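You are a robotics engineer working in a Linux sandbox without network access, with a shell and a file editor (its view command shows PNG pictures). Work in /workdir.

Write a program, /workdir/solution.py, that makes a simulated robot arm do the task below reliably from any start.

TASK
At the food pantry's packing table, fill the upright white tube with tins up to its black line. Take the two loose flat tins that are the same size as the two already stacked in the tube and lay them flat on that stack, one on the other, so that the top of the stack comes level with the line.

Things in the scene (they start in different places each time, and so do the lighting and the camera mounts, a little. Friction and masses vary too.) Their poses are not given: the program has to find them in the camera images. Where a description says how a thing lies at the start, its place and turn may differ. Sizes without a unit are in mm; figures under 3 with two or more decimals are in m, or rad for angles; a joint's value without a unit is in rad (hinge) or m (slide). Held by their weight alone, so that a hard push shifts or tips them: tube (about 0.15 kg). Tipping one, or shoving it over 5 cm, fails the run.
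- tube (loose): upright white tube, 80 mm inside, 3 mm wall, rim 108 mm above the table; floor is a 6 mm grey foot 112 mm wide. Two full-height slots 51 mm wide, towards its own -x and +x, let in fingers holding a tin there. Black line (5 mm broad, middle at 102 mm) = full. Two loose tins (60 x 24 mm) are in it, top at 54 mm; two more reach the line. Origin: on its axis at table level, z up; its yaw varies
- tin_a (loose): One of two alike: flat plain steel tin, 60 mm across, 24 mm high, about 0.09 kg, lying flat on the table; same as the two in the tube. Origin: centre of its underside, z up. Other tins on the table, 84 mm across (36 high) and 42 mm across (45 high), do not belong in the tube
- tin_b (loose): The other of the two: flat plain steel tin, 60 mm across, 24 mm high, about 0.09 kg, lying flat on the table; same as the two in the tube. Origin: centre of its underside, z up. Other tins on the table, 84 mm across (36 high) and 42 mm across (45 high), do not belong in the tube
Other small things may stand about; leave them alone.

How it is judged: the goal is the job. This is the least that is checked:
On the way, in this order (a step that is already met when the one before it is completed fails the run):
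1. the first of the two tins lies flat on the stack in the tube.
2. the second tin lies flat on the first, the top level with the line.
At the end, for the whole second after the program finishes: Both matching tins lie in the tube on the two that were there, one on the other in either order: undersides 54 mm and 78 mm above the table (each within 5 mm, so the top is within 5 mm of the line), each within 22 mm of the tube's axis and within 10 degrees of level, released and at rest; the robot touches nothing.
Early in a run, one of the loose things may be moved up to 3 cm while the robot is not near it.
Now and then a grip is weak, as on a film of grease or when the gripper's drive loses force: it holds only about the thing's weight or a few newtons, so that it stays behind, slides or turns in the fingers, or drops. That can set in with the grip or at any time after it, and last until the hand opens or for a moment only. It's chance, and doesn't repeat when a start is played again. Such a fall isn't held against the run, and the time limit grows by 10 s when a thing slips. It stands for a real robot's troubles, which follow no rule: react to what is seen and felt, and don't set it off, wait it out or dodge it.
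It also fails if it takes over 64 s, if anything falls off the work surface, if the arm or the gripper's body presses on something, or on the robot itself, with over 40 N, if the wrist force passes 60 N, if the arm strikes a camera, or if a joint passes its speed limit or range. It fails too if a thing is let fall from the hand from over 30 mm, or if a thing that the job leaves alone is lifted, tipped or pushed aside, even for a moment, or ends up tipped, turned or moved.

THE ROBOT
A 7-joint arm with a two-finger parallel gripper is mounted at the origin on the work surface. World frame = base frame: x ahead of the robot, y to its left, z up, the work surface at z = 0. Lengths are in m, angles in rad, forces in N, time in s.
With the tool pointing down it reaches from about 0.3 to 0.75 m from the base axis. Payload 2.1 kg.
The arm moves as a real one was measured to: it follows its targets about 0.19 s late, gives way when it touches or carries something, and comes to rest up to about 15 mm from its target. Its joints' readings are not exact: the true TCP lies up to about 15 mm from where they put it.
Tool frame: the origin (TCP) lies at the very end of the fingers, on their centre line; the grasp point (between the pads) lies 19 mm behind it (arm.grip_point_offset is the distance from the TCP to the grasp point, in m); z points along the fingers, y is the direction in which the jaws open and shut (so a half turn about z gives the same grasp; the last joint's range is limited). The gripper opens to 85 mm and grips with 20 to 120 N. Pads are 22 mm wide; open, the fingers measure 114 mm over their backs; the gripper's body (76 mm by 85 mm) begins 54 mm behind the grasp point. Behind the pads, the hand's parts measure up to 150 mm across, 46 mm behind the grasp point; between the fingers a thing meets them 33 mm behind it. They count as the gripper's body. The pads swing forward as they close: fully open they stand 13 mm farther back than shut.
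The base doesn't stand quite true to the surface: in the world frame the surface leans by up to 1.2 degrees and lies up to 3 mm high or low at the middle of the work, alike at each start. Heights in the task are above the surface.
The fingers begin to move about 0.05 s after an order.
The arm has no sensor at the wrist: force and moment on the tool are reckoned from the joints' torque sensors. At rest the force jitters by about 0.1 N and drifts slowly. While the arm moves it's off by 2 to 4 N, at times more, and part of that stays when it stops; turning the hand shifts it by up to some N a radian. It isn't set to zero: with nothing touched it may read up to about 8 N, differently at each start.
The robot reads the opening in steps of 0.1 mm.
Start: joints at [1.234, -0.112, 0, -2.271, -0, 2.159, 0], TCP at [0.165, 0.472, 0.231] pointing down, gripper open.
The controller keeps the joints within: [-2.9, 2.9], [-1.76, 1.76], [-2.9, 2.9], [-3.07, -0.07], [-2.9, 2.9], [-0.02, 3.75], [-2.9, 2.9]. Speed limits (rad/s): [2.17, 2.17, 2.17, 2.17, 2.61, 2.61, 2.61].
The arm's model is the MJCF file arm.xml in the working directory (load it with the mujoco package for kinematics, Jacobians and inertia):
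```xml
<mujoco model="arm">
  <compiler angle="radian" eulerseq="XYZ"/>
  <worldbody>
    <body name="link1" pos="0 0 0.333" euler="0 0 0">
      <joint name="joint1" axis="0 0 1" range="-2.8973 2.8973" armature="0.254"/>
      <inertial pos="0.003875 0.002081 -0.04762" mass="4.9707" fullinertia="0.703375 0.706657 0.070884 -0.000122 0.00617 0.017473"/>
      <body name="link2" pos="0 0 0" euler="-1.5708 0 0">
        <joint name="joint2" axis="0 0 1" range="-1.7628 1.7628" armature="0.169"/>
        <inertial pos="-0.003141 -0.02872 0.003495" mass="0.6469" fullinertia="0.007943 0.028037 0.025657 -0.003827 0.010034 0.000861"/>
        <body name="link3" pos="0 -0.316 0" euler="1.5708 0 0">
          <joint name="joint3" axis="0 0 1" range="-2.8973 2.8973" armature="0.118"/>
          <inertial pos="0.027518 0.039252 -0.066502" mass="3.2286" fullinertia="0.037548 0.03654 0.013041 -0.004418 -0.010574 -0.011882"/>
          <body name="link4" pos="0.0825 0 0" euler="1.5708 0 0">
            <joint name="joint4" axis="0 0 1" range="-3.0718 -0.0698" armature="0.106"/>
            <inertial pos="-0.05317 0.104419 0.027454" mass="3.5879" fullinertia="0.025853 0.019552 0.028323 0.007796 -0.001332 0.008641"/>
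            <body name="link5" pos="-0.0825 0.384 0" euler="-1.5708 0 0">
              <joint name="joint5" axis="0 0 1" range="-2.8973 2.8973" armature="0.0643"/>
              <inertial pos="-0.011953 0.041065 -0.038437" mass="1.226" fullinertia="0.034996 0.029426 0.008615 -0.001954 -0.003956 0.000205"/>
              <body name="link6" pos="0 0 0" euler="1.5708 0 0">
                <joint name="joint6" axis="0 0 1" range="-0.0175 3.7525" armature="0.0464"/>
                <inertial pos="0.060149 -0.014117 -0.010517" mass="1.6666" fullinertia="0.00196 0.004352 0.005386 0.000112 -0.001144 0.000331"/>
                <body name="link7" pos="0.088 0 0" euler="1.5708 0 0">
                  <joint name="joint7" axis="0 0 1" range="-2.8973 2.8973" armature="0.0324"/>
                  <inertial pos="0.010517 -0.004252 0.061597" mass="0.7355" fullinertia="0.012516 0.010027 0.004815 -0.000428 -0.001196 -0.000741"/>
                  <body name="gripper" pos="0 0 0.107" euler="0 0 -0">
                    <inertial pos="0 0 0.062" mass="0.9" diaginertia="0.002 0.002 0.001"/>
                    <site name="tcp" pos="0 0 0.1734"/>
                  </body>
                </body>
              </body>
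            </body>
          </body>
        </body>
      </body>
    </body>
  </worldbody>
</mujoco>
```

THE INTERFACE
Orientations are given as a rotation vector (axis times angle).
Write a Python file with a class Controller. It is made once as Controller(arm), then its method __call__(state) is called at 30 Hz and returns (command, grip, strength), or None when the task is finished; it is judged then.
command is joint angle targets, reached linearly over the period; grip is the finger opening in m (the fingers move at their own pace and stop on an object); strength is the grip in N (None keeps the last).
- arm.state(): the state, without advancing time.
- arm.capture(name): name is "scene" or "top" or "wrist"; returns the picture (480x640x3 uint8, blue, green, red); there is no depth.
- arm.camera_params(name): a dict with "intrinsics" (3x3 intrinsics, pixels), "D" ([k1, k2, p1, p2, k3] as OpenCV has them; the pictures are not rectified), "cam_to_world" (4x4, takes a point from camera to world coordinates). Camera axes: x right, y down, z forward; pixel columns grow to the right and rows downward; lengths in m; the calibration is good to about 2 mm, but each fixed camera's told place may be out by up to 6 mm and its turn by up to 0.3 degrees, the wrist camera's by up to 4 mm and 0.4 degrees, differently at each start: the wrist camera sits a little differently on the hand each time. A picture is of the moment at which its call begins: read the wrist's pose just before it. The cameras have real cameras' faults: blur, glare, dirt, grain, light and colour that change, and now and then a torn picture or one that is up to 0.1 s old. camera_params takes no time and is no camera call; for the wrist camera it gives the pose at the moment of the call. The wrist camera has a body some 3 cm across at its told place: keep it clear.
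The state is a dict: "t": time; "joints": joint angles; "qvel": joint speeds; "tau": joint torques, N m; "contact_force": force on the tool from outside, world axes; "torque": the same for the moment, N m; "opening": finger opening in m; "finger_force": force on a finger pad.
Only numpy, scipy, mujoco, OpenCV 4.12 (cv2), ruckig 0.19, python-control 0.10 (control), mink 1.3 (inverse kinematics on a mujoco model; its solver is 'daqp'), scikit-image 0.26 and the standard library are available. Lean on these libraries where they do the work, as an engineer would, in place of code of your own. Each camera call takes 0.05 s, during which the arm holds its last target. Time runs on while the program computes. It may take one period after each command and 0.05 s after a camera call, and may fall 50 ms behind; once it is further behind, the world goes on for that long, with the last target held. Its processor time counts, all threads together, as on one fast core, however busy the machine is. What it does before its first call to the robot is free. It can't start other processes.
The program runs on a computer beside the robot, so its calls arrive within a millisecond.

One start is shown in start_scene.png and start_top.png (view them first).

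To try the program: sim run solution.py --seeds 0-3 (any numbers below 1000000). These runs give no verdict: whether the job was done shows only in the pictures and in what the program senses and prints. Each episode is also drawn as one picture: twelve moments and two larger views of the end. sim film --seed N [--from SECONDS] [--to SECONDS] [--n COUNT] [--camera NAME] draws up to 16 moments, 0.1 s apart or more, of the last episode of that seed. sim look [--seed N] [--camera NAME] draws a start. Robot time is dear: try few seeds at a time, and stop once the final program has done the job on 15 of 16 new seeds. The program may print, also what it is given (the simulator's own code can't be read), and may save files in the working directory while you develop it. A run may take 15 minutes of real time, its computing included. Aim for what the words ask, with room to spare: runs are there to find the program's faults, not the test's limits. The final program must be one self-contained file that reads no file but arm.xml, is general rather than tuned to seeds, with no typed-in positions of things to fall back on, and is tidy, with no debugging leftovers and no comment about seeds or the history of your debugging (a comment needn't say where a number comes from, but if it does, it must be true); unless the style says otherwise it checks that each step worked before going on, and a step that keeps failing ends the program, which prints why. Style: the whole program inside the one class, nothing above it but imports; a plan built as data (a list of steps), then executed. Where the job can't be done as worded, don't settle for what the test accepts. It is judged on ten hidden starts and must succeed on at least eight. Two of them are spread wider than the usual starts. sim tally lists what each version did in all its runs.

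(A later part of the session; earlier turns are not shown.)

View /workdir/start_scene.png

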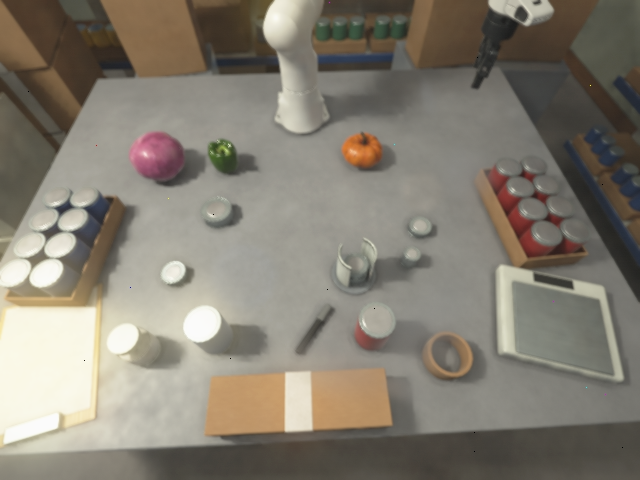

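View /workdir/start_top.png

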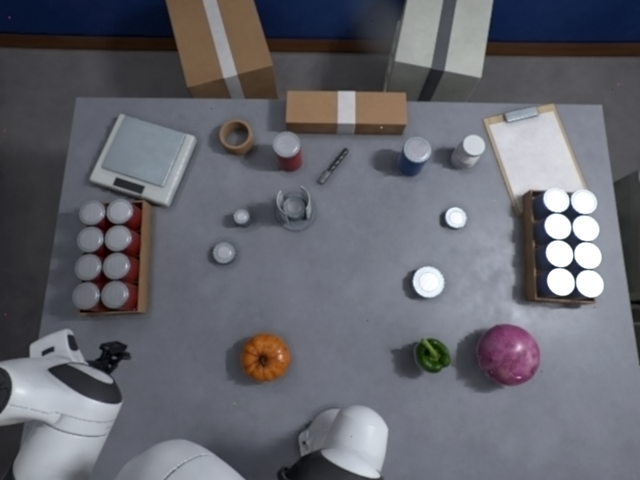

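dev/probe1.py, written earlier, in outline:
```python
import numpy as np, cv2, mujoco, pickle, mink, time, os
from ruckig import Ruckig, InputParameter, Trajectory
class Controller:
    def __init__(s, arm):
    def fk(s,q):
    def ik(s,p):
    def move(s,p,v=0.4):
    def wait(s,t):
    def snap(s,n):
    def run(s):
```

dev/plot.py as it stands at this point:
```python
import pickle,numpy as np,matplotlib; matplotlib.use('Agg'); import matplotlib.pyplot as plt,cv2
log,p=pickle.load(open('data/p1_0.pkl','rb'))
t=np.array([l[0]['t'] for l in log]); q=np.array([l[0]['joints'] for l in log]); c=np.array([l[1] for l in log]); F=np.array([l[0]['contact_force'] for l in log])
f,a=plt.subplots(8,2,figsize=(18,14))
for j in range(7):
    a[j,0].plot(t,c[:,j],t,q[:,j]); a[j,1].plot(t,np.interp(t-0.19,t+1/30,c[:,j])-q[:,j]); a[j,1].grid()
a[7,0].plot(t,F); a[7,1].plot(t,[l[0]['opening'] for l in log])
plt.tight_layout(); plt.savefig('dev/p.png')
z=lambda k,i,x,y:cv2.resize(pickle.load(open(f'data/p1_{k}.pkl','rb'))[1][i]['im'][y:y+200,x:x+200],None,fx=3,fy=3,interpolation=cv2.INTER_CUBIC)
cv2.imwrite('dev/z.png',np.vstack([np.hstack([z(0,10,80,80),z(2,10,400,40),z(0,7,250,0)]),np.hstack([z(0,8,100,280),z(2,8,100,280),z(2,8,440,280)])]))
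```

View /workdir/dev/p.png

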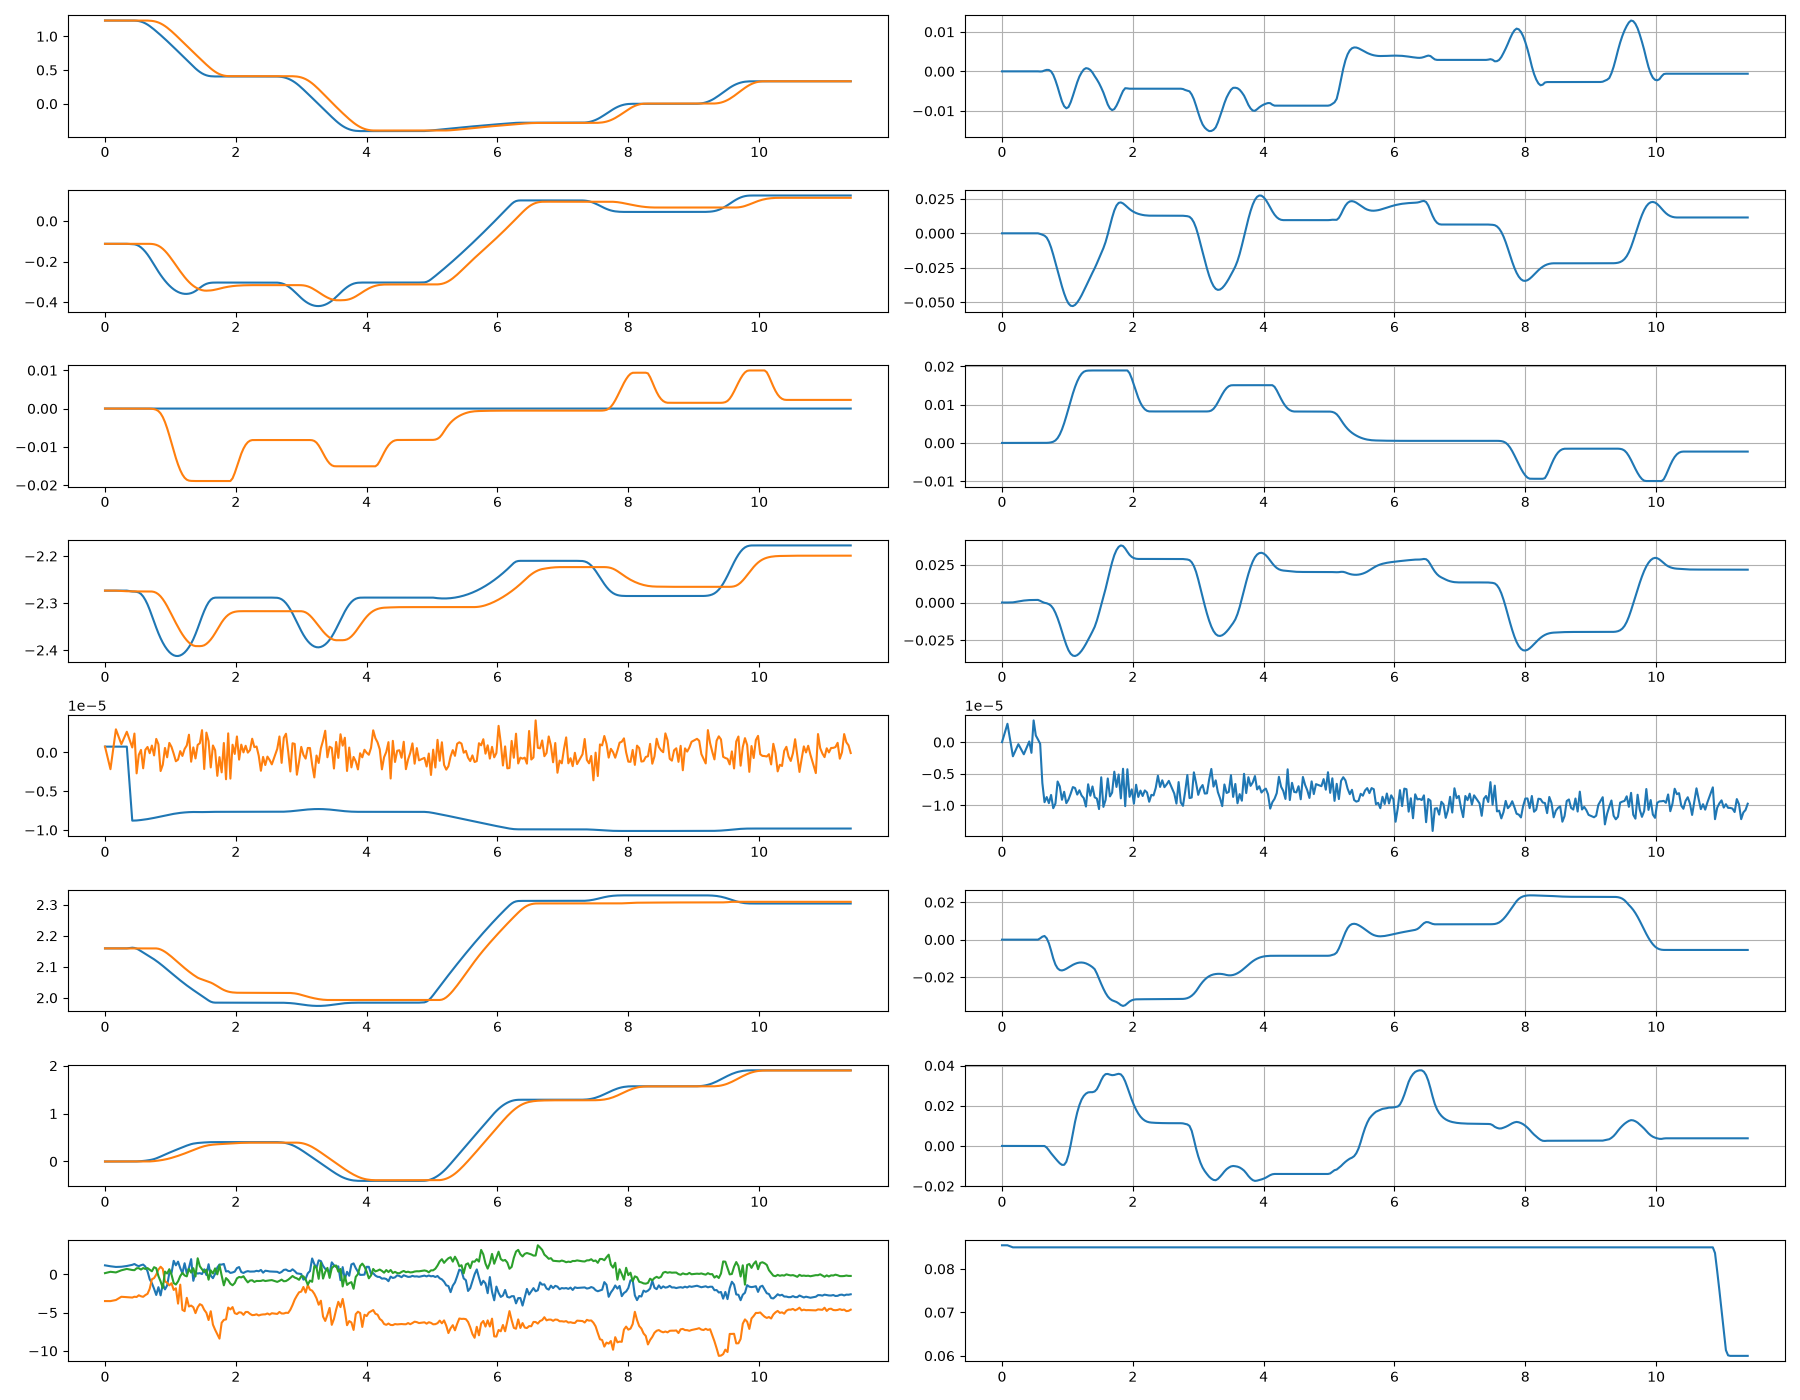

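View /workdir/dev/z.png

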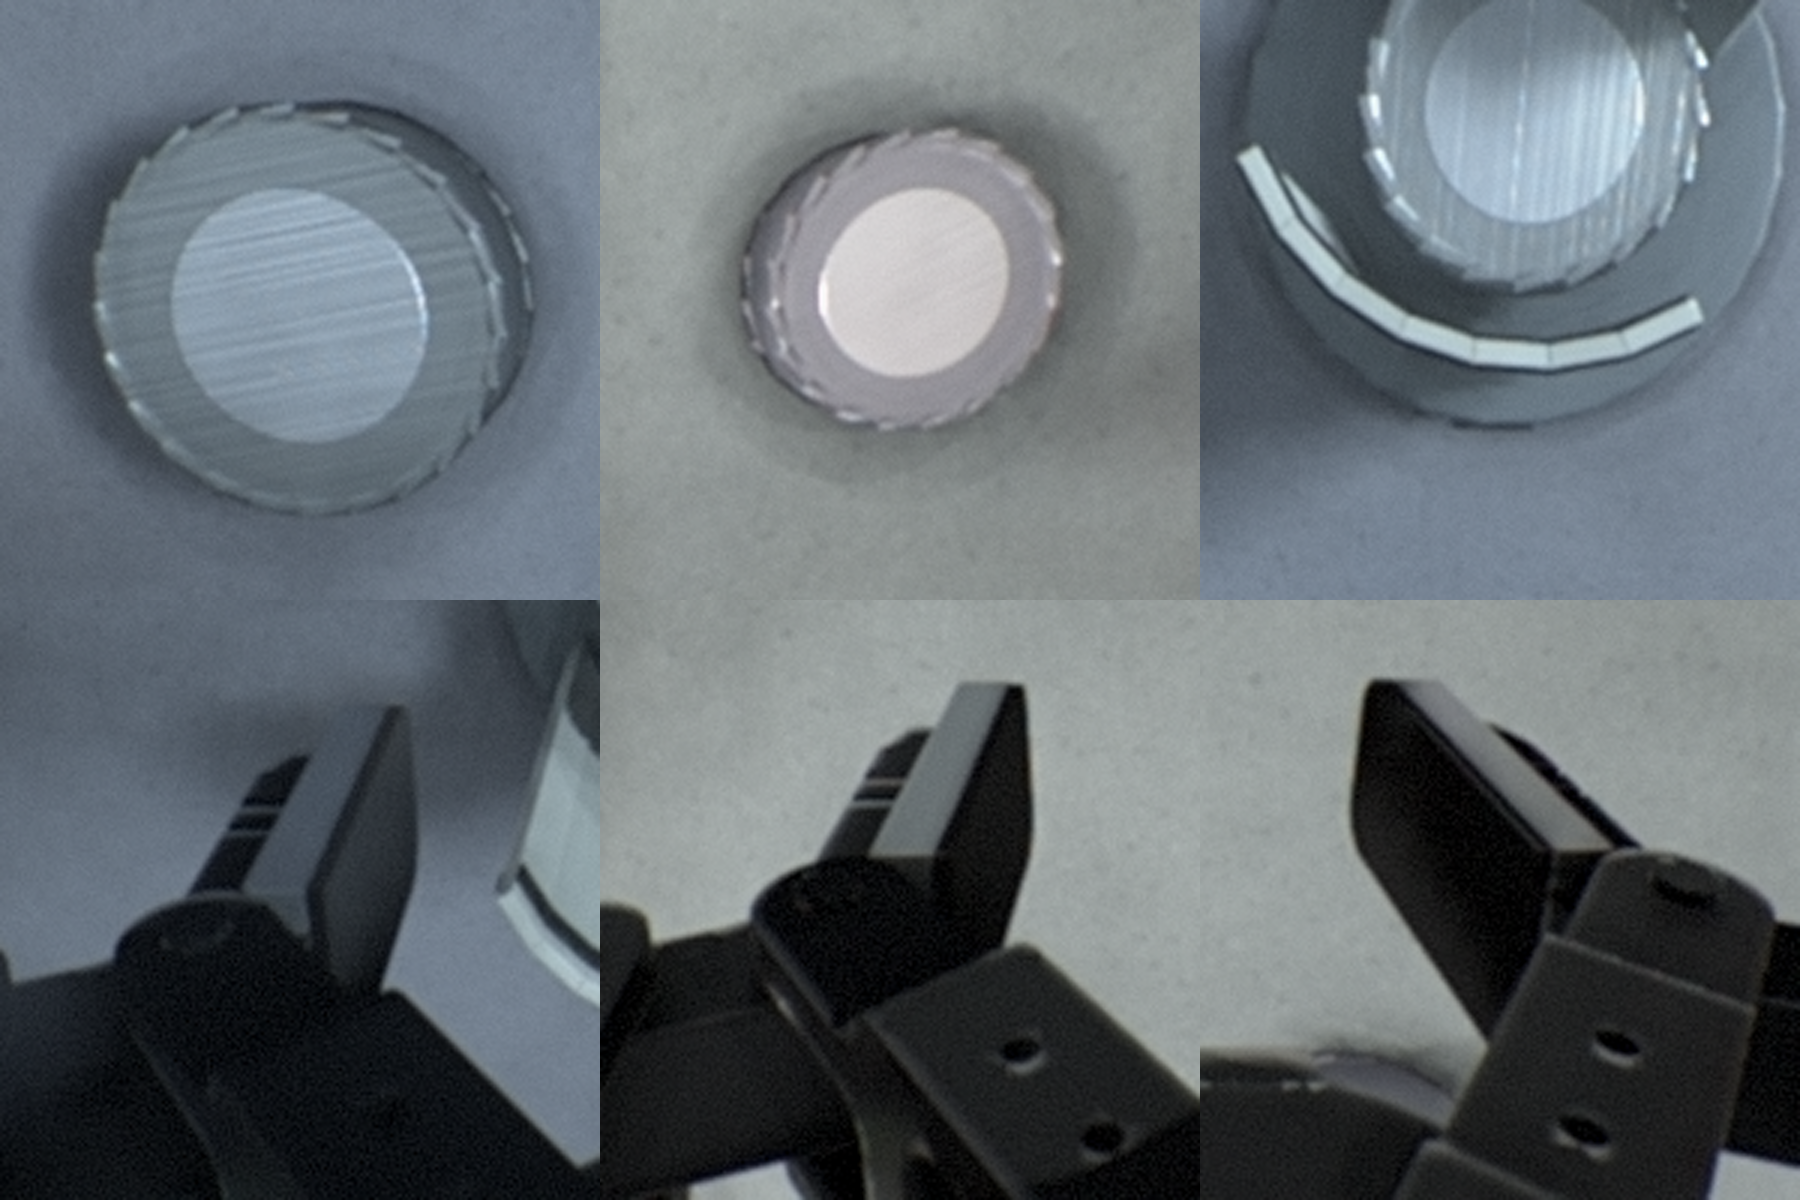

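```bash
cd /workdir; cat > dev/armsim.py <<'E'
import numpy as np, mujoco, pickle
from scipy.optimize import least_squares
Kq=np.array([40,30,50,25,35,25,10.]);Dq=np.array([4,6,5,5,3,2,1.])
class Sim:
    def __init__(s,p,q0):
        s.m=mujoco.MjModel.from_xml_path('/workdir/arm.xml'); s.m.opt.gravity[:]=0; s.m.opt.timestep=1/300; s.m.opt.integrator=3
        s.m.dof_frictionloss[:]=np.abs(p[:7]); s.m.dof_solimp[:,:2]=0.999; s.m.dof_solref[:,0]=0.008
        s.p=p; s.d=mujoco.MjData(s.m); s.d.qpos[:]=q0; s.ts=[-1,0]; s.qs=[q0,q0]; s.J=np.zeros((6,7)); s.F=np.zeros(3)
        s.m.dof_damping[:]=Dq*p[8]
    def step(s,t0,qc,t1):
        s.ts+= [t0+1e-6,t0+1/30]; s.qs+=[s.qs[-1],np.array(qc)]; s.ts=s.ts[-12:]; s.qs=s.qs[-12:]; Q=np.array(s.qs); p=s.p; d=s.d
        while d.time<t1-1e-3:
            mujoco.mj_step1(s.m,d); mujoco.mj_jacSite(s.m,d,s.J[:3],s.J[3:],0); J=s.J
            qd=np.array([np.interp(d.time-p[13],s.ts,Q[:,j]) for j in range(7)])
            Kx=np.repeat([p[9]*750,p[10]*15],3); Dx=np.repeat([p[11]*37,p[12]*2],3)
            e=qd-d.qpos
            d.qfrc_applied[:]=p[7]*Kq*e+J.T@(Kx*(J@e)-Dx*(J@d.qvel))+J[:3].T@s.F+d.qfrc_bias
            mujoco.mj_step2(s.m,d)
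        return d.qpos.copy()
if __name__=='__main__':
    log,_=pickle.load(open('data/p1_0.pkl','rb'))
    t=np.array([l[0]['t'] for l in log]); q=np.array([l[0]['joints'] for l in log]); c=np.array([l[1] for l in log])
    def res(p):
        s=Sim(p,q[0]); return np.array([s.step(t[i],c[i],t[i+1])-q[i+1] for i in range(len(t)-1)]).ravel()
    p0=np.r_[.6,1,.6,1,.8,.4,.3,1,1,1,1,1,1,0.02]
    print(res(p0).std())
    r=least_squares(res,p0,diff_step=0.02,max_nfev=15); print(r.x.round(3),r.fun.reshape(-1,7).std(0)); np.save('dev/armp.npy',r.x)
E
time python dev/armsim.py
```

```text
0.022347131406439617
[0.735 0.227 0.36  1.921 0.596 1.654 0.432 1.588 1.892 0.734 3.757 1.238
 3.242 0.083] [0.00197117 0.00329466 0.00257808 0.00322822 0.00434182 0.00597069
 0.00319094]

real	0m28.157s
user	0m31.173s
sys	0m0.108s
```

```bash
cd /workdir; cat > dev/fit2.py <<'E'
import sys; sys.path.insert(0,'dev')
from armsim import *
from multiprocessing import Pool
log,_=pickle.load(open('data/p1_0.pkl','rb'))
t=np.array([l[0]['t'] for l in log]); q=np.array([l[0]['joints'] for l in log]); c=np.array([l[1] for l in log])
def res(p):
    s=Sim(np.exp(p-10),q[0]); return np.array([s.step(t[i],c[i],t[i+1])-q[i+1] for i in range(len(t)-1)]).ravel()
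def go(p0):
    r=least_squares(res,np.log(p0)+10,diff_step=0.002,max_nfev=40); return r.cost,np.exp(r.x-10),r.fun.reshape(-1,7).std(0)
R=Pool(4).map(go,[np.r_[.6,1,.6,1,.8,.4,.3,1,1,1,1,1,1,0.1],np.r_[.6,1,.6,1,.8,.4,.3,1,2,.5,1,2,2,0.05],np.r_[.6,1.5,.6,1.5,.8,.6,.3,1,1,.5,1,1,1,0.08],np.r_[1,2,1,2,1,1,.5,2,3,1,1,3,3,0.03]])
for r in R: print(r[0],r[1].round(3),r[2].round(4))
np.save('dev/armp.npy',min(R,key=lambda r:r[0])[1])
E
OMP_NUM_THREADS=1 python dev/fit2.py
```

```text
0.023431365586010767 [0.86  0.466 0.46  1.449 0.622 1.669 0.473 1.396 1.692 0.649 4.993 1.139
 4.506 0.077] [0.0016 0.0034 0.0025 0.003  0.0044 0.0034 0.0031]
0.019599888517617695 [1.209 0.426 0.742 1.407 1.723 1.546 0.474 1.517 1.86  0.549 2.312 0.839
 1.983 0.077] [0.0016 0.0035 0.0015 0.0026 0.0006 0.0037 0.002 ]
0.019605637525520154 [1.168 0.442 0.726 1.397 1.745 1.557 0.495 1.5   1.842 0.565 2.498 0.874
 2.134 0.078] [0.0016 0.0035 0.0015 0.0026 0.0006 0.0037 0.002 ]
0.023457773801177556 [1.014 0.421 0.46  1.579 0.609 1.678 0.442 1.601 1.863 0.586 3.582 0.988
 3.218 0.079] [0.0015 0.0035 0.0028 0.0026 0.0044 0.0034 0.0029]
```

```bash
cd /workdir; cat > dev/tune.py <<'E'
import sys; sys.path.insert(0,'dev')
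from armsim import *
import probe1
class A: pass
c=probe1.Controller(A()); q0=np.array([1.234,-0.112,0,-2.271,0,2.159,0]); c.cfg.update(q0); T=c.fk(q0); c.p=np.r_[T[:3,3],1.234]; c.q=q0
ref=[];mark=[];seg=[]
for k,(p,v,w) in enumerate([((.5,.15,.12,-1.57),.45,.6),((.5,.22,.06,-1.57),.2,.6),((.5,.22,0,-1.57),.1,.6),((.5,.22,.14,-1.57),.2,.0),((.55,-.07,.14,-1.3),.4,.6),((.54,0,.13,-1.3),.2,.6),((.543,0.002,.13,-1.3),.2,.6),((.543,0.002,.054,-1.3),.05,.6)]):
    n=len(ref)
    for _ in c.move(p,v): ref.append(c.q.copy())
    seg.append((n,len(ref)+6)); ref+=[c.q.copy()]*int(w*30); mark.append(len(ref)-1)
ref=np.array(ref); P=np.load('dev/armp.npy')
for kp,ki,lag,dl in [(0,0,6,0),(0,2,6,0),(0,3,6,0),(0.5,3,6,0),(0.5,4,6,0),(1,4,6,0),(1,6,6,0),(1.5,6,6,0),(1,4,7,0),(1,4,6,1),(1.5,6,6,1)]:
    s=Sim(P,q0); I=np.zeros(7); q=q0; Q=[]
    for i,r in enumerate(ref):
        e=ref[max(i-lag-1,0)]-(Q[-2] if dl and i>2 else q); I=np.clip(I+ki*e/30,-.05,.05)
        q=s.step(i/30,r+I+kp*e,(i+1)/30); Q.append(q)
    E=np.array([c.fk(Q[i])[:3,3]-c.fk(ref[max(i-lag,0)])[:3,3] for i in range(len(ref))])*1000
    Er=np.array([np.abs(c.fk(Q[i])[:3,:3]-c.fk(ref[max(i-lag,0)])[:3,:3]).max() for i in mark])
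    print(kp,ki,lag,dl,'end',np.linalg.norm(E[mark],axis=1).round(1),'lat',[np.linalg.norm(E[a:b,:2],axis=1).max().round(1).item() for a,b in (seg[2],seg[7])],'max',np.abs(E).max().round(1),'rot',Er.max().round(3),'v',np.array([np.linalg.norm(E[m]-E[m-1])*30 for m in mark]).round(0))
E
python dev/tune.py
```

```text
0 0 6 0 end [6.1 5.1 5.4 4.6 3.4 4.2 1.6 3. ] lat [7.3, 1.6] max 10.5 rot 0.016 v [1. 0. 0. 8. 1. 0. 0. 0.]
0 2 6 0 end [9.4 3.3 2.  0.8 7.9 3.5 2.1 1.1] lat [2.7, 1.5] max 11.2 rot 0.016 v [ 4.  3.  4. 26. 23.  9.  7.  0.]
0 3 6 0 end [9.2 5.8 3.7 3.2 5.7 3.3 3.9 0.9] lat [5.3, 3.9] max 12.4 rot 0.011 v [21. 12.  3. 29. 40.  3. 12.  0.]
0.5 3 6 0 end [6.9 5.7 0.5 2.9 4.6 2.4 2.7 1.2] lat [5.1, 2.6] max 11.1 rot 0.009 v [11. 13.  0. 25. 15.  7.  1.  0.]
0.5 4 6 0 end [7.3 7.2 1.9 3.4 5.  2.7 0.6 1.1] lat [6.4, 3.1] max 11.7 rot 0.009 v [12. 30.  1. 34. 22. 15.  8.  3.]
1 4 6 0 end [5.  2.3 1.7 2.1 4.2 1.5 0.9 1.3] lat [4.5, 2.8] max 10.8 rot 0.009 v [24. 44.  9. 66. 40. 18.  5.  8.]
1 6 6 0 end [  7.5  33.7  38.5  69.3 179.2  30.2  20.9 282.6] lat [54.4, 337.5] max 321.8 rot 0.195 v [ 203.  173.  680.  869. 1928. 2987. 3263. 2571.]
1.5 6 6 0 end [  23.   275.7 1017.8  946.1  874.7  500.5  632.2 1067.4] lat [1017.4, 1325.0] max 1321.3 rot 1.969 v [ 1569.  5163. 14868. 20614. 12367. 28077. 36936. 33529.]
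1 4 7 0 end [4.1 4.4 1.4 1.1 4.2 1.3 0.7 1. ] lat [4.0, 2.7] max 10.5 rot 0.006 v [ 3. 22. 15. 74. 41. 18.  7.  2.]
1 4 6 1 end [ 32.9  60.4  44.5 142.6 249.9 594.7 361.9 669. ] lat [98.9, 845.8] max 707.0 rot 0.436 v [  37.  244. 1014. 1905. 4141. 2565. 6530. 5638.]
1.5 6 6 1 end [ 88.4 703.  334.  331.8 255.5 780.3 721.7 548. ] lat [1284.0, 1358.4] max 1374.3 rot 1.842 v [ 4683.  5700. 20176. 16624. 36484. 21782. 21164. 11325.]
```

```bash
cd /workdir; cat > dev/tune2.py <<'E'
exec(open('dev/tune.py').read().split('for kp,ki')[0])
f=P[:7]
def Kinv(q):
    c.fk(q); mujoco.mj_comPos(c.m,c.d); J=np.zeros((6,7)); mujoco.mj_jacSite(c.m,c.d,J[:3],J[3:],0)
    return np.linalg.inv(np.diag(P[7]*Kq)+J.T@np.diag(np.repeat([P[9]*750,P[10]*15],3))@J)
for kp,ki,ff,gate in [(0,2,0,0),(0,2,0,1),(0,3,0,1),(0.5,3,0,1),(0.5,4,0,1),(0.7,4,0,1),(0,0,1,0),(0,1.5,.8,1),(0,2,.6,1),(0.4,2,.7,1),(0.4,3,.7,1)]:
    s=Sim(P,q0); I=np.zeros(7); q=q0; Q=[]; sg=np.zeros(7); lag=6; m=q0.copy()
    for i,r in enumerate(ref):
        m+= (ref[max(i-4,0)]-m)*0.25
        e=m-q; v=(r-ref[max(i-1,0)])*30
        g=1/(1+(np.abs(r-m).max()/0.04)**2) if gate else 1
        I=np.clip(I+g*ki*e/30,-.05,.05)
        sg=np.clip(sg+v/30/0.002,-1,1)
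        q=s.step(i/30,r+I+kp*e+ff*Kinv(r)@(f*sg),(i+1)/30); Q.append(q)
    E=np.array([c.fk(Q[i])[:3,3]-c.fk(ref[max(i-lag,0)])[:3,3] for i in range(len(ref))])*1000
    Er=np.array([np.abs(c.fk(Q[i])[:3,:3]-c.fk(ref[max(i-lag,0)])[:3,:3]).max() for i in mark])
    print(kp,ki,ff,gate,'end',np.linalg.norm(E[mark],axis=1).round(1),'lat',[np.linalg.norm(E[a:b,:2],axis=1).max().round(1).item() for a,b in (seg[2],seg[7])],'max',np.abs(E).max().round(1),'rot',Er.max().round(3),'v',np.array([np.linalg.norm(E[m]-E[m-1])*30 for m in mark]).round(0))
E
python dev/tune2.py
```

```text
0 2 0 0 end [10.3  3.6  1.5  2.2 11.5  3.3  2.8  1.1] lat [3.1, 2.2] max 15.3 rot 0.016 v [ 7.  2.  5. 24. 15.  8.  8.  0.]
0 2 0 1 end [2.1 3.2 0.9 7.6 3.1 3.1 3.2 1.2] lat [2.8, 2.7] max 12.5 rot 0.022 v [ 7.  1.  1. 13.  7. 11.  6.  0.]
0 3 0 1 end [4.3 4.3 0.9 6.5 4.7 4.9 3.5 2. ] lat [4.1, 3.6] max 11.1 rot 0.022 v [ 8.  0.  5. 15. 10.  9.  6.  2.]
0.5 3 0 1 end [3.9 4.  1.2 3.8 2.6 3.5 2.  0.7] lat [3.8, 1.7] max 9.9 rot 0.015 v [ 3. 14.  2. 16. 26. 17.  1.  2.]
0.5 4 0 1 end [4.4 4.6 2.  3.5 1.4 3.4 2.7 0.8] lat [4.2, 2.9] max 10.6 rot 0.013 v [13. 23.  3. 18. 41. 23.  4.  0.]
0.7 4 0 1 end [2.9 3.8 1.5 4.  1.2 1.3 2.1 0.9] lat [4.2, 2.4] max 10.9 rot 0.012 v [24. 24.  9. 22. 38. 26.  9.  2.]
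0 0 1 0 end [3.6 3.7 3.5 4.6 3.  3.6 1.6 2.2] lat [4.0, 2.0] max 13.5 rot 0.004 v [1. 0. 0. 6. 1. 0. 0. 0.]
0 1.5 0.8 1 end [1.3 3.6 1.1 3.3 2.9 1.7 1.4 1.3] lat [3.4, 1.2] max 18.1 rot 0.014 v [3. 0. 2. 8. 8. 2. 3. 0.]
0 2 0.6 1 end [1.6 3.1 0.9 3.4 1.4 1.1 2.8 1.1] lat [2.9, 2.5] max 16.7 rot 0.014 v [ 4.  1.  1. 10. 10.  4.  4.  0.]
0.4 2 0.7 1 end [1.8 2.7 1.2 1.3 0.9 1.9 1.1 1.1] lat [2.7, 1.0] max 13.8 rot 0.006 v [ 0.  1.  2. 10.  3.  3.  4.  0.]
0.4 3 0.7 1 end [3.  3.5 1.  1.1 1.  1.6 0.5 0.7] lat [3.3, 1.1] max 14.0 rot 0.007 v [ 0. 11.  0. 11.  7. 10.  4.  2.]
```

```bash
cd /workdir; mkdir -p fixed; cat > dev/probe2.py <<'E'
import pickle,os
class Controller:
    def __init__(s, arm): s.arm=arm
    def __call__(s, st):
        o={n:(s.arm.camera_params(n),[s.arm.capture(n) for i in range(3)]) for n in ['top','scene','wrist']}
        o['st']=st
        pickle.dump(o,open('fixed/f%02d.pkl'%len(os.listdir('fixed')),'wb'))
E
for s in 3 6 9 10 11 13 14 15 16 17 18 19; do sim run dev/probe2.py --seeds $s | head -1; done
cat > dev/vis.py <<'E'
import cv2, numpy as np
from types import SimpleNamespace
from scipy.optimize import least_squares
from scipy.spatial.transform import Rotation
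class V:
    DISC=0.62; WALL=np.radians(52)
    @staticmethod
    def pose(position, rotvec=(0,0,0)):
        T=np.eye(4); T[:3,:3]=cv2.Rodrigues(np.array(rotvec,float))[0]; T[:3,3]=position; return T
    def make_view(self, frames, params, cam=None):
        frames=[cv2.cvtColor(f,cv2.COLOR_BGR2GRAY) for f in frames]
        a,b,c=frames
        grey=np.maximum(np.minimum(a,b),np.minimum(np.maximum(a,b),c))
        K=np.array(params['intrinsics'])
        grey=cv2.GaussianBlur(cv2.undistort(grey,K,np.array(params['D'])).astype(np.float32),(0,0),0.9)
        g=np.dstack([cv2.Sobel(grey,-1,1,0),cv2.Sobel(grey,-1,0,1)])/8
        size=np.hypot(g[...,0],g[...,1])
        g/=max(2.5*np.median(size[::4,::4]),1.0)
        return SimpleNamespace(K=K,cam=np.array(params['cam_to_world']) if cam is None else cam,grad=g,grey=grey)
    @staticmethod
    def arc(radius,z,count,sign=0,start=0.0,span=2*np.pi):
        a=start+span*(np.arange(count)+0.5)/count; c,s,o=np.cos(a),np.sin(a),np.zeros(count)
        return np.column_stack([radius*c,radius*s,o+z,-s,c,o,o+sign])
    @staticmethod
    def line(a,b,count,sign=0):
        a,b=np.array(a),np.array(b)
        return np.column_stack([a+np.outer((np.arange(count)+0.5)/count,b-a),np.tile(np.r_[(b-a)/np.linalg.norm(b-a),sign],(count,1))])
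    @staticmethod
    def placed(e,T):
        return np.column_stack([e[:,:3]@T[:3,:3].T+T[:3,3],e[:,3:6]@T[:3,:3].T,e[:,6]])
    @staticmethod
    def project(view,edges,shifts=np.zeros((1,3))):
        M=view.K@view.cam[:3,:3].T
        p=((edges[:,:3]-view.cam[:3,3])@M.T).astype(np.float32); s=(shifts@M.T).astype(np.float32); t=(edges[:,3:6]@M.T).astype(np.float32)
        w=p[:,2]+s[:,2:]
        u=(p[:,0]+s[:,:1])/w; v=(p[:,1]+s[:,1:2])/w
        nu,nv=t[:,1]-v*t[:,2],u*t[:,2]-t[:,0]
        n=np.sqrt(nu*nu+nv*nv)+1e-6
        return u,v,nu/n,nv/n
    def votes(self,view,edges,shifts,blur=0):
        grad=cv2.GaussianBlur(view.grad,(0,0),blur)*np.float32(np.sqrt(1+blur)) if blur else view.grad
        out=[]; sign=edges[:,6].astype(np.float32)
        for part in np.array_split(shifts,len(shifts)//2000+1):
            u,v,nu,nv=self.project(view,edges,part)
            g=cv2.remap(grad,u,v,cv2.INTER_LINEAR); gu,gv=g[...,0],g[...,1]
            across,along=gu*nu+gv*nv,gu*nv-gv*nu
            a=np.abs(across); 
            out.append(((a*np.where(sign==0,a,across*sign)-along*along*(sign==0))/(a*a+along*along+1)).mean(1))
        return np.concatenate(out)
E
cat > dev/t1.py <<'E'
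import sys,glob,pickle,time; sys.path.insert(0,'dev')
from vis import *
v=V(); ims=[]
for f in sorted(glob.glob('fixed/*.pkl')):
    o=pickle.load(open(f,'rb')); t=time.process_time()
    views=[v.make_view(o[n][1],o[n][0]) for n in ('top','scene')]
    xs,ys=np.arange(.25,.8,.003),np.arange(-.45,.45,.003)
    G=np.stack(np.meshgrid(xs,ys,[0],indexing='ij'),-1).reshape(-1,3)
    tin=lambda r,h:np.vstack([v.arc(r,h,20),v.arc(r*.62,h,12,1)])
    models={'tin':tin(.03,.024),'big':tin(.042,.036),'small':tin(.021,.045),'tube':np.vstack([v.arc(.056,.006,20),v.arc(.0445,.108,16,1),v.arc(.0385,.108,16,-1),v.arc(.0186,.054,8,1)])}
    im=o['top'][1][0].copy(); print(f)
    for (k,e),col in zip(models.items(),[(0,255,0),(0,0,255),(255,0,0),(0,255,255)]):
        S=[v.votes(w,e,G).reshape(len(xs),-1) for w in views]
        s=sum(cv2.dilate(a,cv2.getStructuringElement(cv2.MORPH_ELLIPSE,(5,5))) for a in S)/2; s=cv2.GaussianBlur(s,(0,0),.8)
        r=[]
        for i in range(5 if k=='tin' else 3):
            a,b=np.unravel_index(s.argmax(),s.shape); r.append('(%.3f %.3f %.2f)'%(xs[a],ys[b],s.max())); cv2.circle(s,(int(b),int(a)),14,-1,-1)
            if i<(2 if k=='tin' else 1):
                u,w,_,_=v.project(views[0],e,np.array([[xs[a],ys[b],0]]))
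                for p in zip(u[0],w[0]): im[int(p[1]+.5),int(p[0]+.5)]=col
        print('  ',k,*r)
    print(time.process_time()-t); ims.append(im[100:380,130:550])
cv2.imwrite('dev/m.png',np.vstack([np.hstack(ims[i:i+4]) for i in (0,4,8)]))
E
python dev/t1.py
```

View /workdir/dev/m.png

```text
seed 3: ran (1.75 s)
seed 6: ran (1.75 s)
seed 9: ran (1.75 s)
seed 10: ran (1.75 s)
seed 11: ran (1.75 s)
seed 13: ran (1.75 s)
seed 14: ran (1.75 s)
seed 15: ran (1.75 s)
seed 16: ran (1.75 s)
seed 17: ran (1.75 s)
seed 18: ran (1.75 s)
seed 19: ran (1.75 s)
fixed/f00.pkl
   tin (0.556 -0.267 0.76) (0.523 -0.165 0.75) (0.613 0.255 0.70) (0.787 0.015 0.57) (0.481 -0.012 0.56)
   big (0.610 0.252 0.86) (0.526 -0.168 0.64) (0.556 -0.267 0.59)
   small (0.460 0.216 0.78) (0.481 -0.015 0.60) (0.529 -0.165 0.58)
   tube (0.478 -0.012 0.41) (0.775 0.306 0.32) (0.610 0.243 0.28)
0.577895423
fixed/f01.pkl
   tin (0.556 0.291 0.88) (0.481 0.363 0.82) (0.478 -0.039 0.74) (0.451 -0.189 0.67) (0.601 -0.267 0.52)
   big (0.460 -0.186 0.89) (0.481 -0.036 0.63) (0.562 0.288 0.63)
   small (0.604 -0.261 0.87) (0.478 -0.036 0.77) (0.556 0.282 0.73)
   tube (0.481 -0.033 0.36) (0.460 -0.192 0.26) (0.565 0.279 0.21)
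0.5860912730000001
fixed/f02.pkl
   tin (0.538 -0.258 0.86) (0.523 -0.156 0.79) (0.778 0.303 0.43) (0.652 -0.027 0.40) (0.616 0.237 0.40)
   big (0.541 -0.255 0.73) (0.526 -0.156 0.71) (0.613 0.237 0.65)
   small (0.415 0.213 0.73) (0.541 -0.249 0.69) (0.529 -0.147 0.65)
   tube (0.634 -0.018 0.39) (0.781 0.300 0.28) (0.616 0.228 0.24)
0.5679180349999999
fixed/f03.pkl
   tin (0.526 -0.153 0.80) (0.520 0.321 0.74) (0.427 -0.243 0.72) (0.556 0.021 0.64) (0.589 0.276 0.58)
   big (0.430 -0.243 0.81) (0.529 -0.150 0.70) (0.526 0.315 0.66)
   small (0.592 0.273 0.78) (0.562 0.024 0.76) (0.529 -0.144 0.67)
   tube (0.565 0.021 0.44) (0.433 -0.246 0.29) (0.781 0.138 0.22)
0.5980230609999997
fixed/f04.pkl
   tin (0.382 -0.312 0.84) (0.679 0.108 0.73) (0.568 -0.249 0.58) (0.793 0.303 0.52) (0.460 0.237 0.52)
   big (0.577 -0.249 0.78) (0.388 -0.309 0.69) (0.682 0.105 0.65)
   small (0.466 0.237 0.76) (0.394 -0.303 0.61) (0.676 0.108 0.55)
   tube (0.577 0.018 0.37) (0.577 -0.249 0.28) (0.787 0.303 0.26)
0.5654832510000003
fixed/f05.pkl
   tin (0.622 -0.231 0.92) (0.580 0.243 0.82) (0.445 0.195 0.60) (0.448 -0.198 0.46) (0.595 0.030 0.43)
   big (0.622 -0.228 0.77) (0.451 0.189 0.73) (0.583 0.237 0.72)
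   small (0.622 -0.222 0.82) (0.448 -0.195 0.78) (0.583 0.240 0.68)
   tube (0.583 0.039 0.39) (0.448 0.183 0.26) (0.445 -0.195 0.21)
0.560214749
fixed/f06.pkl
   tin (0.517 0.309 0.70) (0.625 0.261 0.68) (0.556 -0.120 0.60) (0.580 -0.246 0.57) (0.421 -0.249 0.51)
   big (0.580 -0.249 0.75) (0.622 0.261 0.55) (0.766 0.327 0.54)
   small (0.430 -0.252 0.71) (0.550 -0.117 0.66) (0.520 0.300 0.52)
   tube (0.559 -0.120 0.37) (0.745 0.312 0.28) (0.568 -0.252 0.26)
0.5740764570000003
fixed/f07.pkl
   tin (0.409 0.303 0.79) (0.616 0.234 0.64) (0.481 -0.240 0.63) (0.541 0.132 0.59) (0.568 -0.261 0.51)
   big (0.616 0.237 0.84) (0.412 0.300 0.70) (0.475 -0.234 0.61)
   small (0.565 -0.261 0.72) (0.535 0.135 0.70) (0.418 0.291 0.61)
   tube (0.532 0.132 0.45) (0.613 0.246 0.33) (0.760 0.168 0.19)
0.5670749820000003
fixed/f08.pkl
   tin (0.421 -0.216 0.75) (0.592 0.261 0.64) (0.646 -0.105 0.61) (0.445 0.228 0.60) (0.610 -0.297 0.59)
   big (0.418 -0.207 0.76) (0.595 0.261 0.65) (0.655 -0.108 0.56)
   small (0.613 -0.294 0.80) (0.652 -0.105 0.67) (0.793 0.420 0.47)
   tube (0.649 -0.111 0.40) (0.430 -0.198 0.28) (0.745 0.150 0.19)
0.5583869750000003
fixed/f09.pkl
   tin (0.547 -0.231 0.78) (0.598 0.297 0.71) (0.661 -0.231 0.65) (0.460 -0.117 0.58) (0.439 0.225 0.49)
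   big (0.667 -0.234 0.73) (0.598 0.285 0.60) (0.547 -0.231 0.52)
   small (0.442 0.225 0.80) (0.592 0.288 0.59) (0.466 -0.111 0.58)
   tube (0.466 -0.105 0.36) (0.670 -0.249 0.30) (0.769 0.201 0.21)
0.6045105749999999
fixed/f10.pkl
   tin (0.538 -0.162 0.94) (0.571 0.351 0.84) (0.481 -0.006 0.60) (0.490 -0.258 0.60) (0.604 0.273 0.56)
   big (0.496 -0.258 0.80) (0.541 -0.159 0.65) (0.577 0.348 0.64)
   small (0.610 0.270 0.85) (0.484 -0.003 0.78) (0.541 -0.156 0.74)
   tube (0.490 -0.006 0.38) (0.736 0.321 0.29) (0.505 -0.252 0.26)
0.5730921900000006
fixed/f11.pkl
   tin (0.616 0.114 0.85) (0.490 0.213 0.80) (0.613 -0.249 0.69) (0.541 0.003 0.51) (0.430 -0.195 0.42)
   big (0.613 -0.246 0.88) (0.493 0.213 0.80) (0.619 0.117 0.74)
   small (0.493 0.207 0.88) (0.619 0.111 0.86) (0.421 -0.204 0.79)
   tube (0.529 -0.018 0.44) (0.616 -0.240 0.33) (0.622 0.108 0.21)
0.5701411210000007
```

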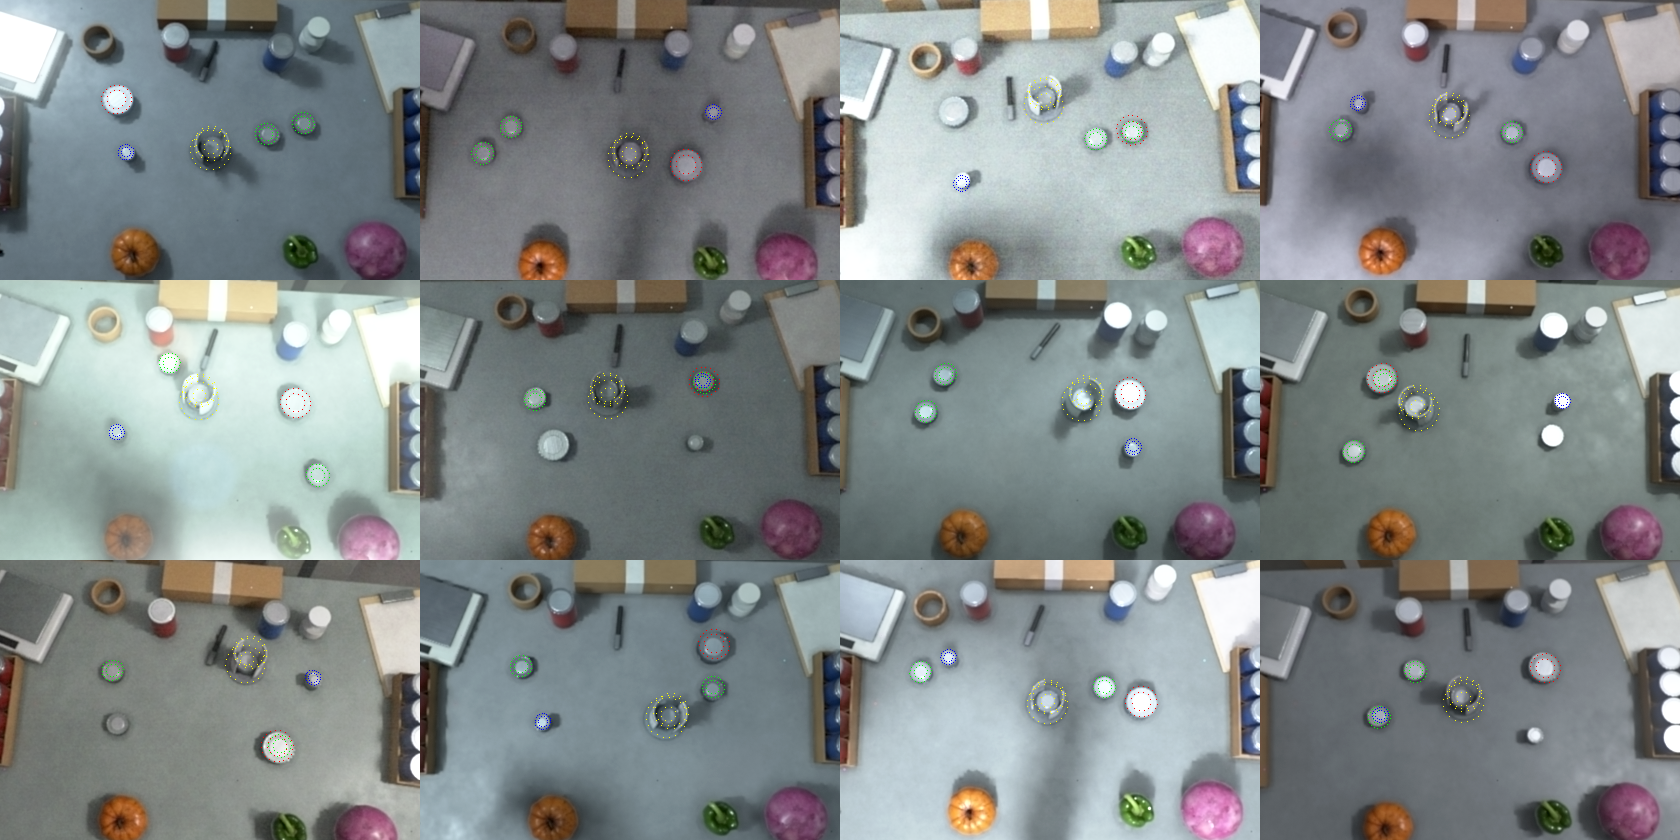

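```bash
cd /workdir; python - <<'E'
s=open('dev/vis.py').read()
s=s[:s.index('    def votes')]+'''    def votes(self,view,edges,shifts,blur=0):
        grad=cv2.GaussianBlur(view.grad,(0,0),blur)*np.float32(np.sqrt(1+blur)) if blur else view.grad
        k=3+2*int(blur)
        grad=grad/np.sqrt(cv2.dilate(grad[...,0]**2+grad[...,1]**2,np.ones((k,k)))+1)[...,None]
        out=[]; sign=edges[:,6].astype(np.float32)
        for part in np.array_split(shifts,len(shifts)//2000+1):
            u,v,nu,nv=self.project(view,edges,part)
            g=cv2.remap(grad,u,v,cv2.INTER_LINEAR); gu,gv=g[...,0],g[...,1]
            across,along=gu*nu+gv*nv,gu*nv-gv*nu
            out.append(np.where(sign==0,across*across-along*along,across*np.abs(across)*sign).mean(1))
        return np.concatenate(out)
'''
s=s.replace("(0,0),0.9)","(0,0),0.7)")
open('dev/vis.py','w').write(s)
E
sed -i 's/(5,5))) for a in S)\/2; s=cv2.GaussianBlur(s,(0,0),.8)/(7,7))) for a in S)\/2+0.01*sum(S)/' dev/t1.py; python dev/t1.py
```

```text
fixed/f00.pkl
   tin (0.556 -0.264 0.53) (0.523 -0.165 0.52) (0.475 -0.012 0.38) (0.613 0.258 0.38) (0.790 0.015 0.35)
   big (0.610 0.252 0.62) (0.784 0.321 0.40) (0.553 -0.264 0.38)
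   small (0.460 0.216 0.45) (0.532 -0.165 0.42) (0.562 -0.261 0.40)
   tube (0.478 -0.012 0.25) (0.769 0.306 0.23) (0.610 0.243 0.17)
0.5896096319999999
fixed/f01.pkl
   tin (0.556 0.294 0.62) (0.481 0.363 0.58) (0.478 -0.039 0.57) (0.454 -0.192 0.39) (0.601 -0.267 0.33)
   big (0.460 -0.189 0.65) (0.559 0.291 0.42) (0.484 0.360 0.42)
   small (0.607 -0.258 0.59) (0.559 0.279 0.51) (0.487 0.351 0.50)
   tube (0.484 -0.036 0.22) (0.460 -0.198 0.18) (0.565 0.282 0.15)
0.584360779
fixed/f02.pkl
   tin (0.535 -0.258 0.61) (0.520 -0.156 0.53) (0.646 -0.012 0.30) (0.775 0.315 0.29) (0.763 -0.342 0.26)
   big (0.610 0.234 0.52) (0.541 -0.258 0.48) (0.526 -0.156 0.47)
   small (0.415 0.213 0.50) (0.541 -0.249 0.47) (0.526 -0.150 0.42)
   tube (0.637 -0.018 0.27) (0.757 0.309 0.16) (0.613 0.234 0.15)
0.5939238609999999
fixed/f03.pkl
   tin (0.526 -0.150 0.55) (0.520 0.324 0.53) (0.553 0.024 0.45) (0.424 -0.240 0.39) (0.589 0.276 0.35)
   big (0.430 -0.243 0.61) (0.529 -0.150 0.47) (0.526 0.315 0.36)
   small (0.592 0.273 0.49) (0.532 -0.147 0.46) (0.562 0.024 0.43)
   tube (0.565 0.021 0.28) (0.433 -0.243 0.20) (0.742 -0.210 0.14)
0.5609018470000002
fixed/f04.pkl
   tin (0.679 0.108 0.53) (0.382 -0.315 0.52) (0.793 0.306 0.38) (0.580 0.018 0.37) (0.568 -0.252 0.35)
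   big (0.577 -0.249 0.54) (0.394 -0.312 0.44) (0.685 0.105 0.42)
   small (0.466 0.237 0.47) (0.388 -0.300 0.37) (0.787 0.294 0.34)
   tube (0.580 0.018 0.23) (0.574 -0.249 0.19) (0.793 0.303 0.18)
0.564539833
fixed/f05.pkl
   tin (0.619 -0.231 0.61) (0.574 0.243 0.55) (0.442 0.195 0.33) (0.451 -0.201 0.32) (0.601 0.033 0.30)
   big (0.625 -0.228 0.50) (0.445 0.189 0.46) (0.583 0.237 0.42)
   small (0.445 -0.195 0.51) (0.628 -0.219 0.48) (0.580 0.240 0.43)
   tube (0.586 0.039 0.23) (0.448 -0.192 0.16) (0.448 0.180 0.15)
0.5769262259999999
fixed/f06.pkl
   tin (0.625 0.264 0.47) (0.514 0.309 0.45) (0.562 -0.120 0.40) (0.583 -0.243 0.32) (0.751 0.327 0.32)
   big (0.577 -0.249 0.55) (0.769 0.330 0.37) (0.622 0.261 0.35)
   small (0.427 -0.249 0.43) (0.520 0.294 0.36) (0.553 -0.114 0.36)
   tube (0.556 -0.120 0.24) (0.751 0.318 0.17) (0.565 -0.252 0.16)
0.5596516810000001
fixed/f07.pkl
   tin (0.409 0.303 0.50) (0.475 -0.228 0.44) (0.541 0.135 0.42) (0.616 0.231 0.35) (0.787 0.432 0.28)
   big (0.616 0.237 0.60) (0.412 0.300 0.46) (0.475 -0.234 0.37)
   small (0.565 -0.261 0.43) (0.418 0.288 0.42) (0.535 0.132 0.41)
   tube (0.535 0.135 0.30) (0.610 0.246 0.19) (0.763 0.168 0.12)
0.5399791570000003
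fixed/f08.pkl
   tin (0.649 -0.108 0.43) (0.421 -0.213 0.43) (0.445 0.228 0.41) (0.598 0.261 0.39) (0.757 -0.312 0.33)
   big (0.421 -0.207 0.53) (0.598 0.261 0.47) (0.454 0.231 0.40)
   small (0.616 -0.294 0.45) (0.652 -0.108 0.36) (0.793 0.423 0.31)
   tube (0.649 -0.108 0.27) (0.430 -0.198 0.18) (0.793 0.291 0.12)
0.39583035099999986
fixed/f09.pkl
   tin (0.550 -0.228 0.51) (0.598 0.297 0.48) (0.460 -0.114 0.39) (0.655 -0.237 0.37) (0.436 0.231 0.30)
   big (0.667 -0.234 0.51) (0.550 -0.231 0.38) (0.604 0.282 0.33)
   small (0.445 0.225 0.46) (0.463 -0.111 0.37) (0.550 -0.225 0.34)
   tube (0.463 -0.102 0.28) (0.673 -0.252 0.19) (0.589 0.285 0.12)
0.4071830900000002
fixed/f10.pkl
   tin (0.538 -0.162 0.68) (0.571 0.351 0.61) (0.484 -0.006 0.50) (0.769 0.330 0.37) (0.487 -0.255 0.37)
   big (0.496 -0.258 0.61) (0.541 -0.159 0.47) (0.574 0.348 0.45)
   small (0.610 0.270 0.54) (0.541 -0.153 0.49) (0.484 0.000 0.47)
   tube (0.490 -0.006 0.26) (0.742 0.321 0.19) (0.496 -0.267 0.16)
0.39720131300000006
fixed/f11.pkl
   tin (0.619 0.114 0.60) (0.487 0.210 0.56) (0.541 -0.012 0.36) (0.616 -0.255 0.34) (0.433 -0.195 0.27)
   big (0.610 -0.246 0.71) (0.493 0.216 0.53) (0.616 0.117 0.44)
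   small (0.493 0.207 0.55) (0.421 -0.204 0.51) (0.619 0.111 0.47)
   tube (0.529 -0.018 0.27) (0.616 -0.240 0.21) (0.493 0.204 0.14)
0.42158946099999994
```

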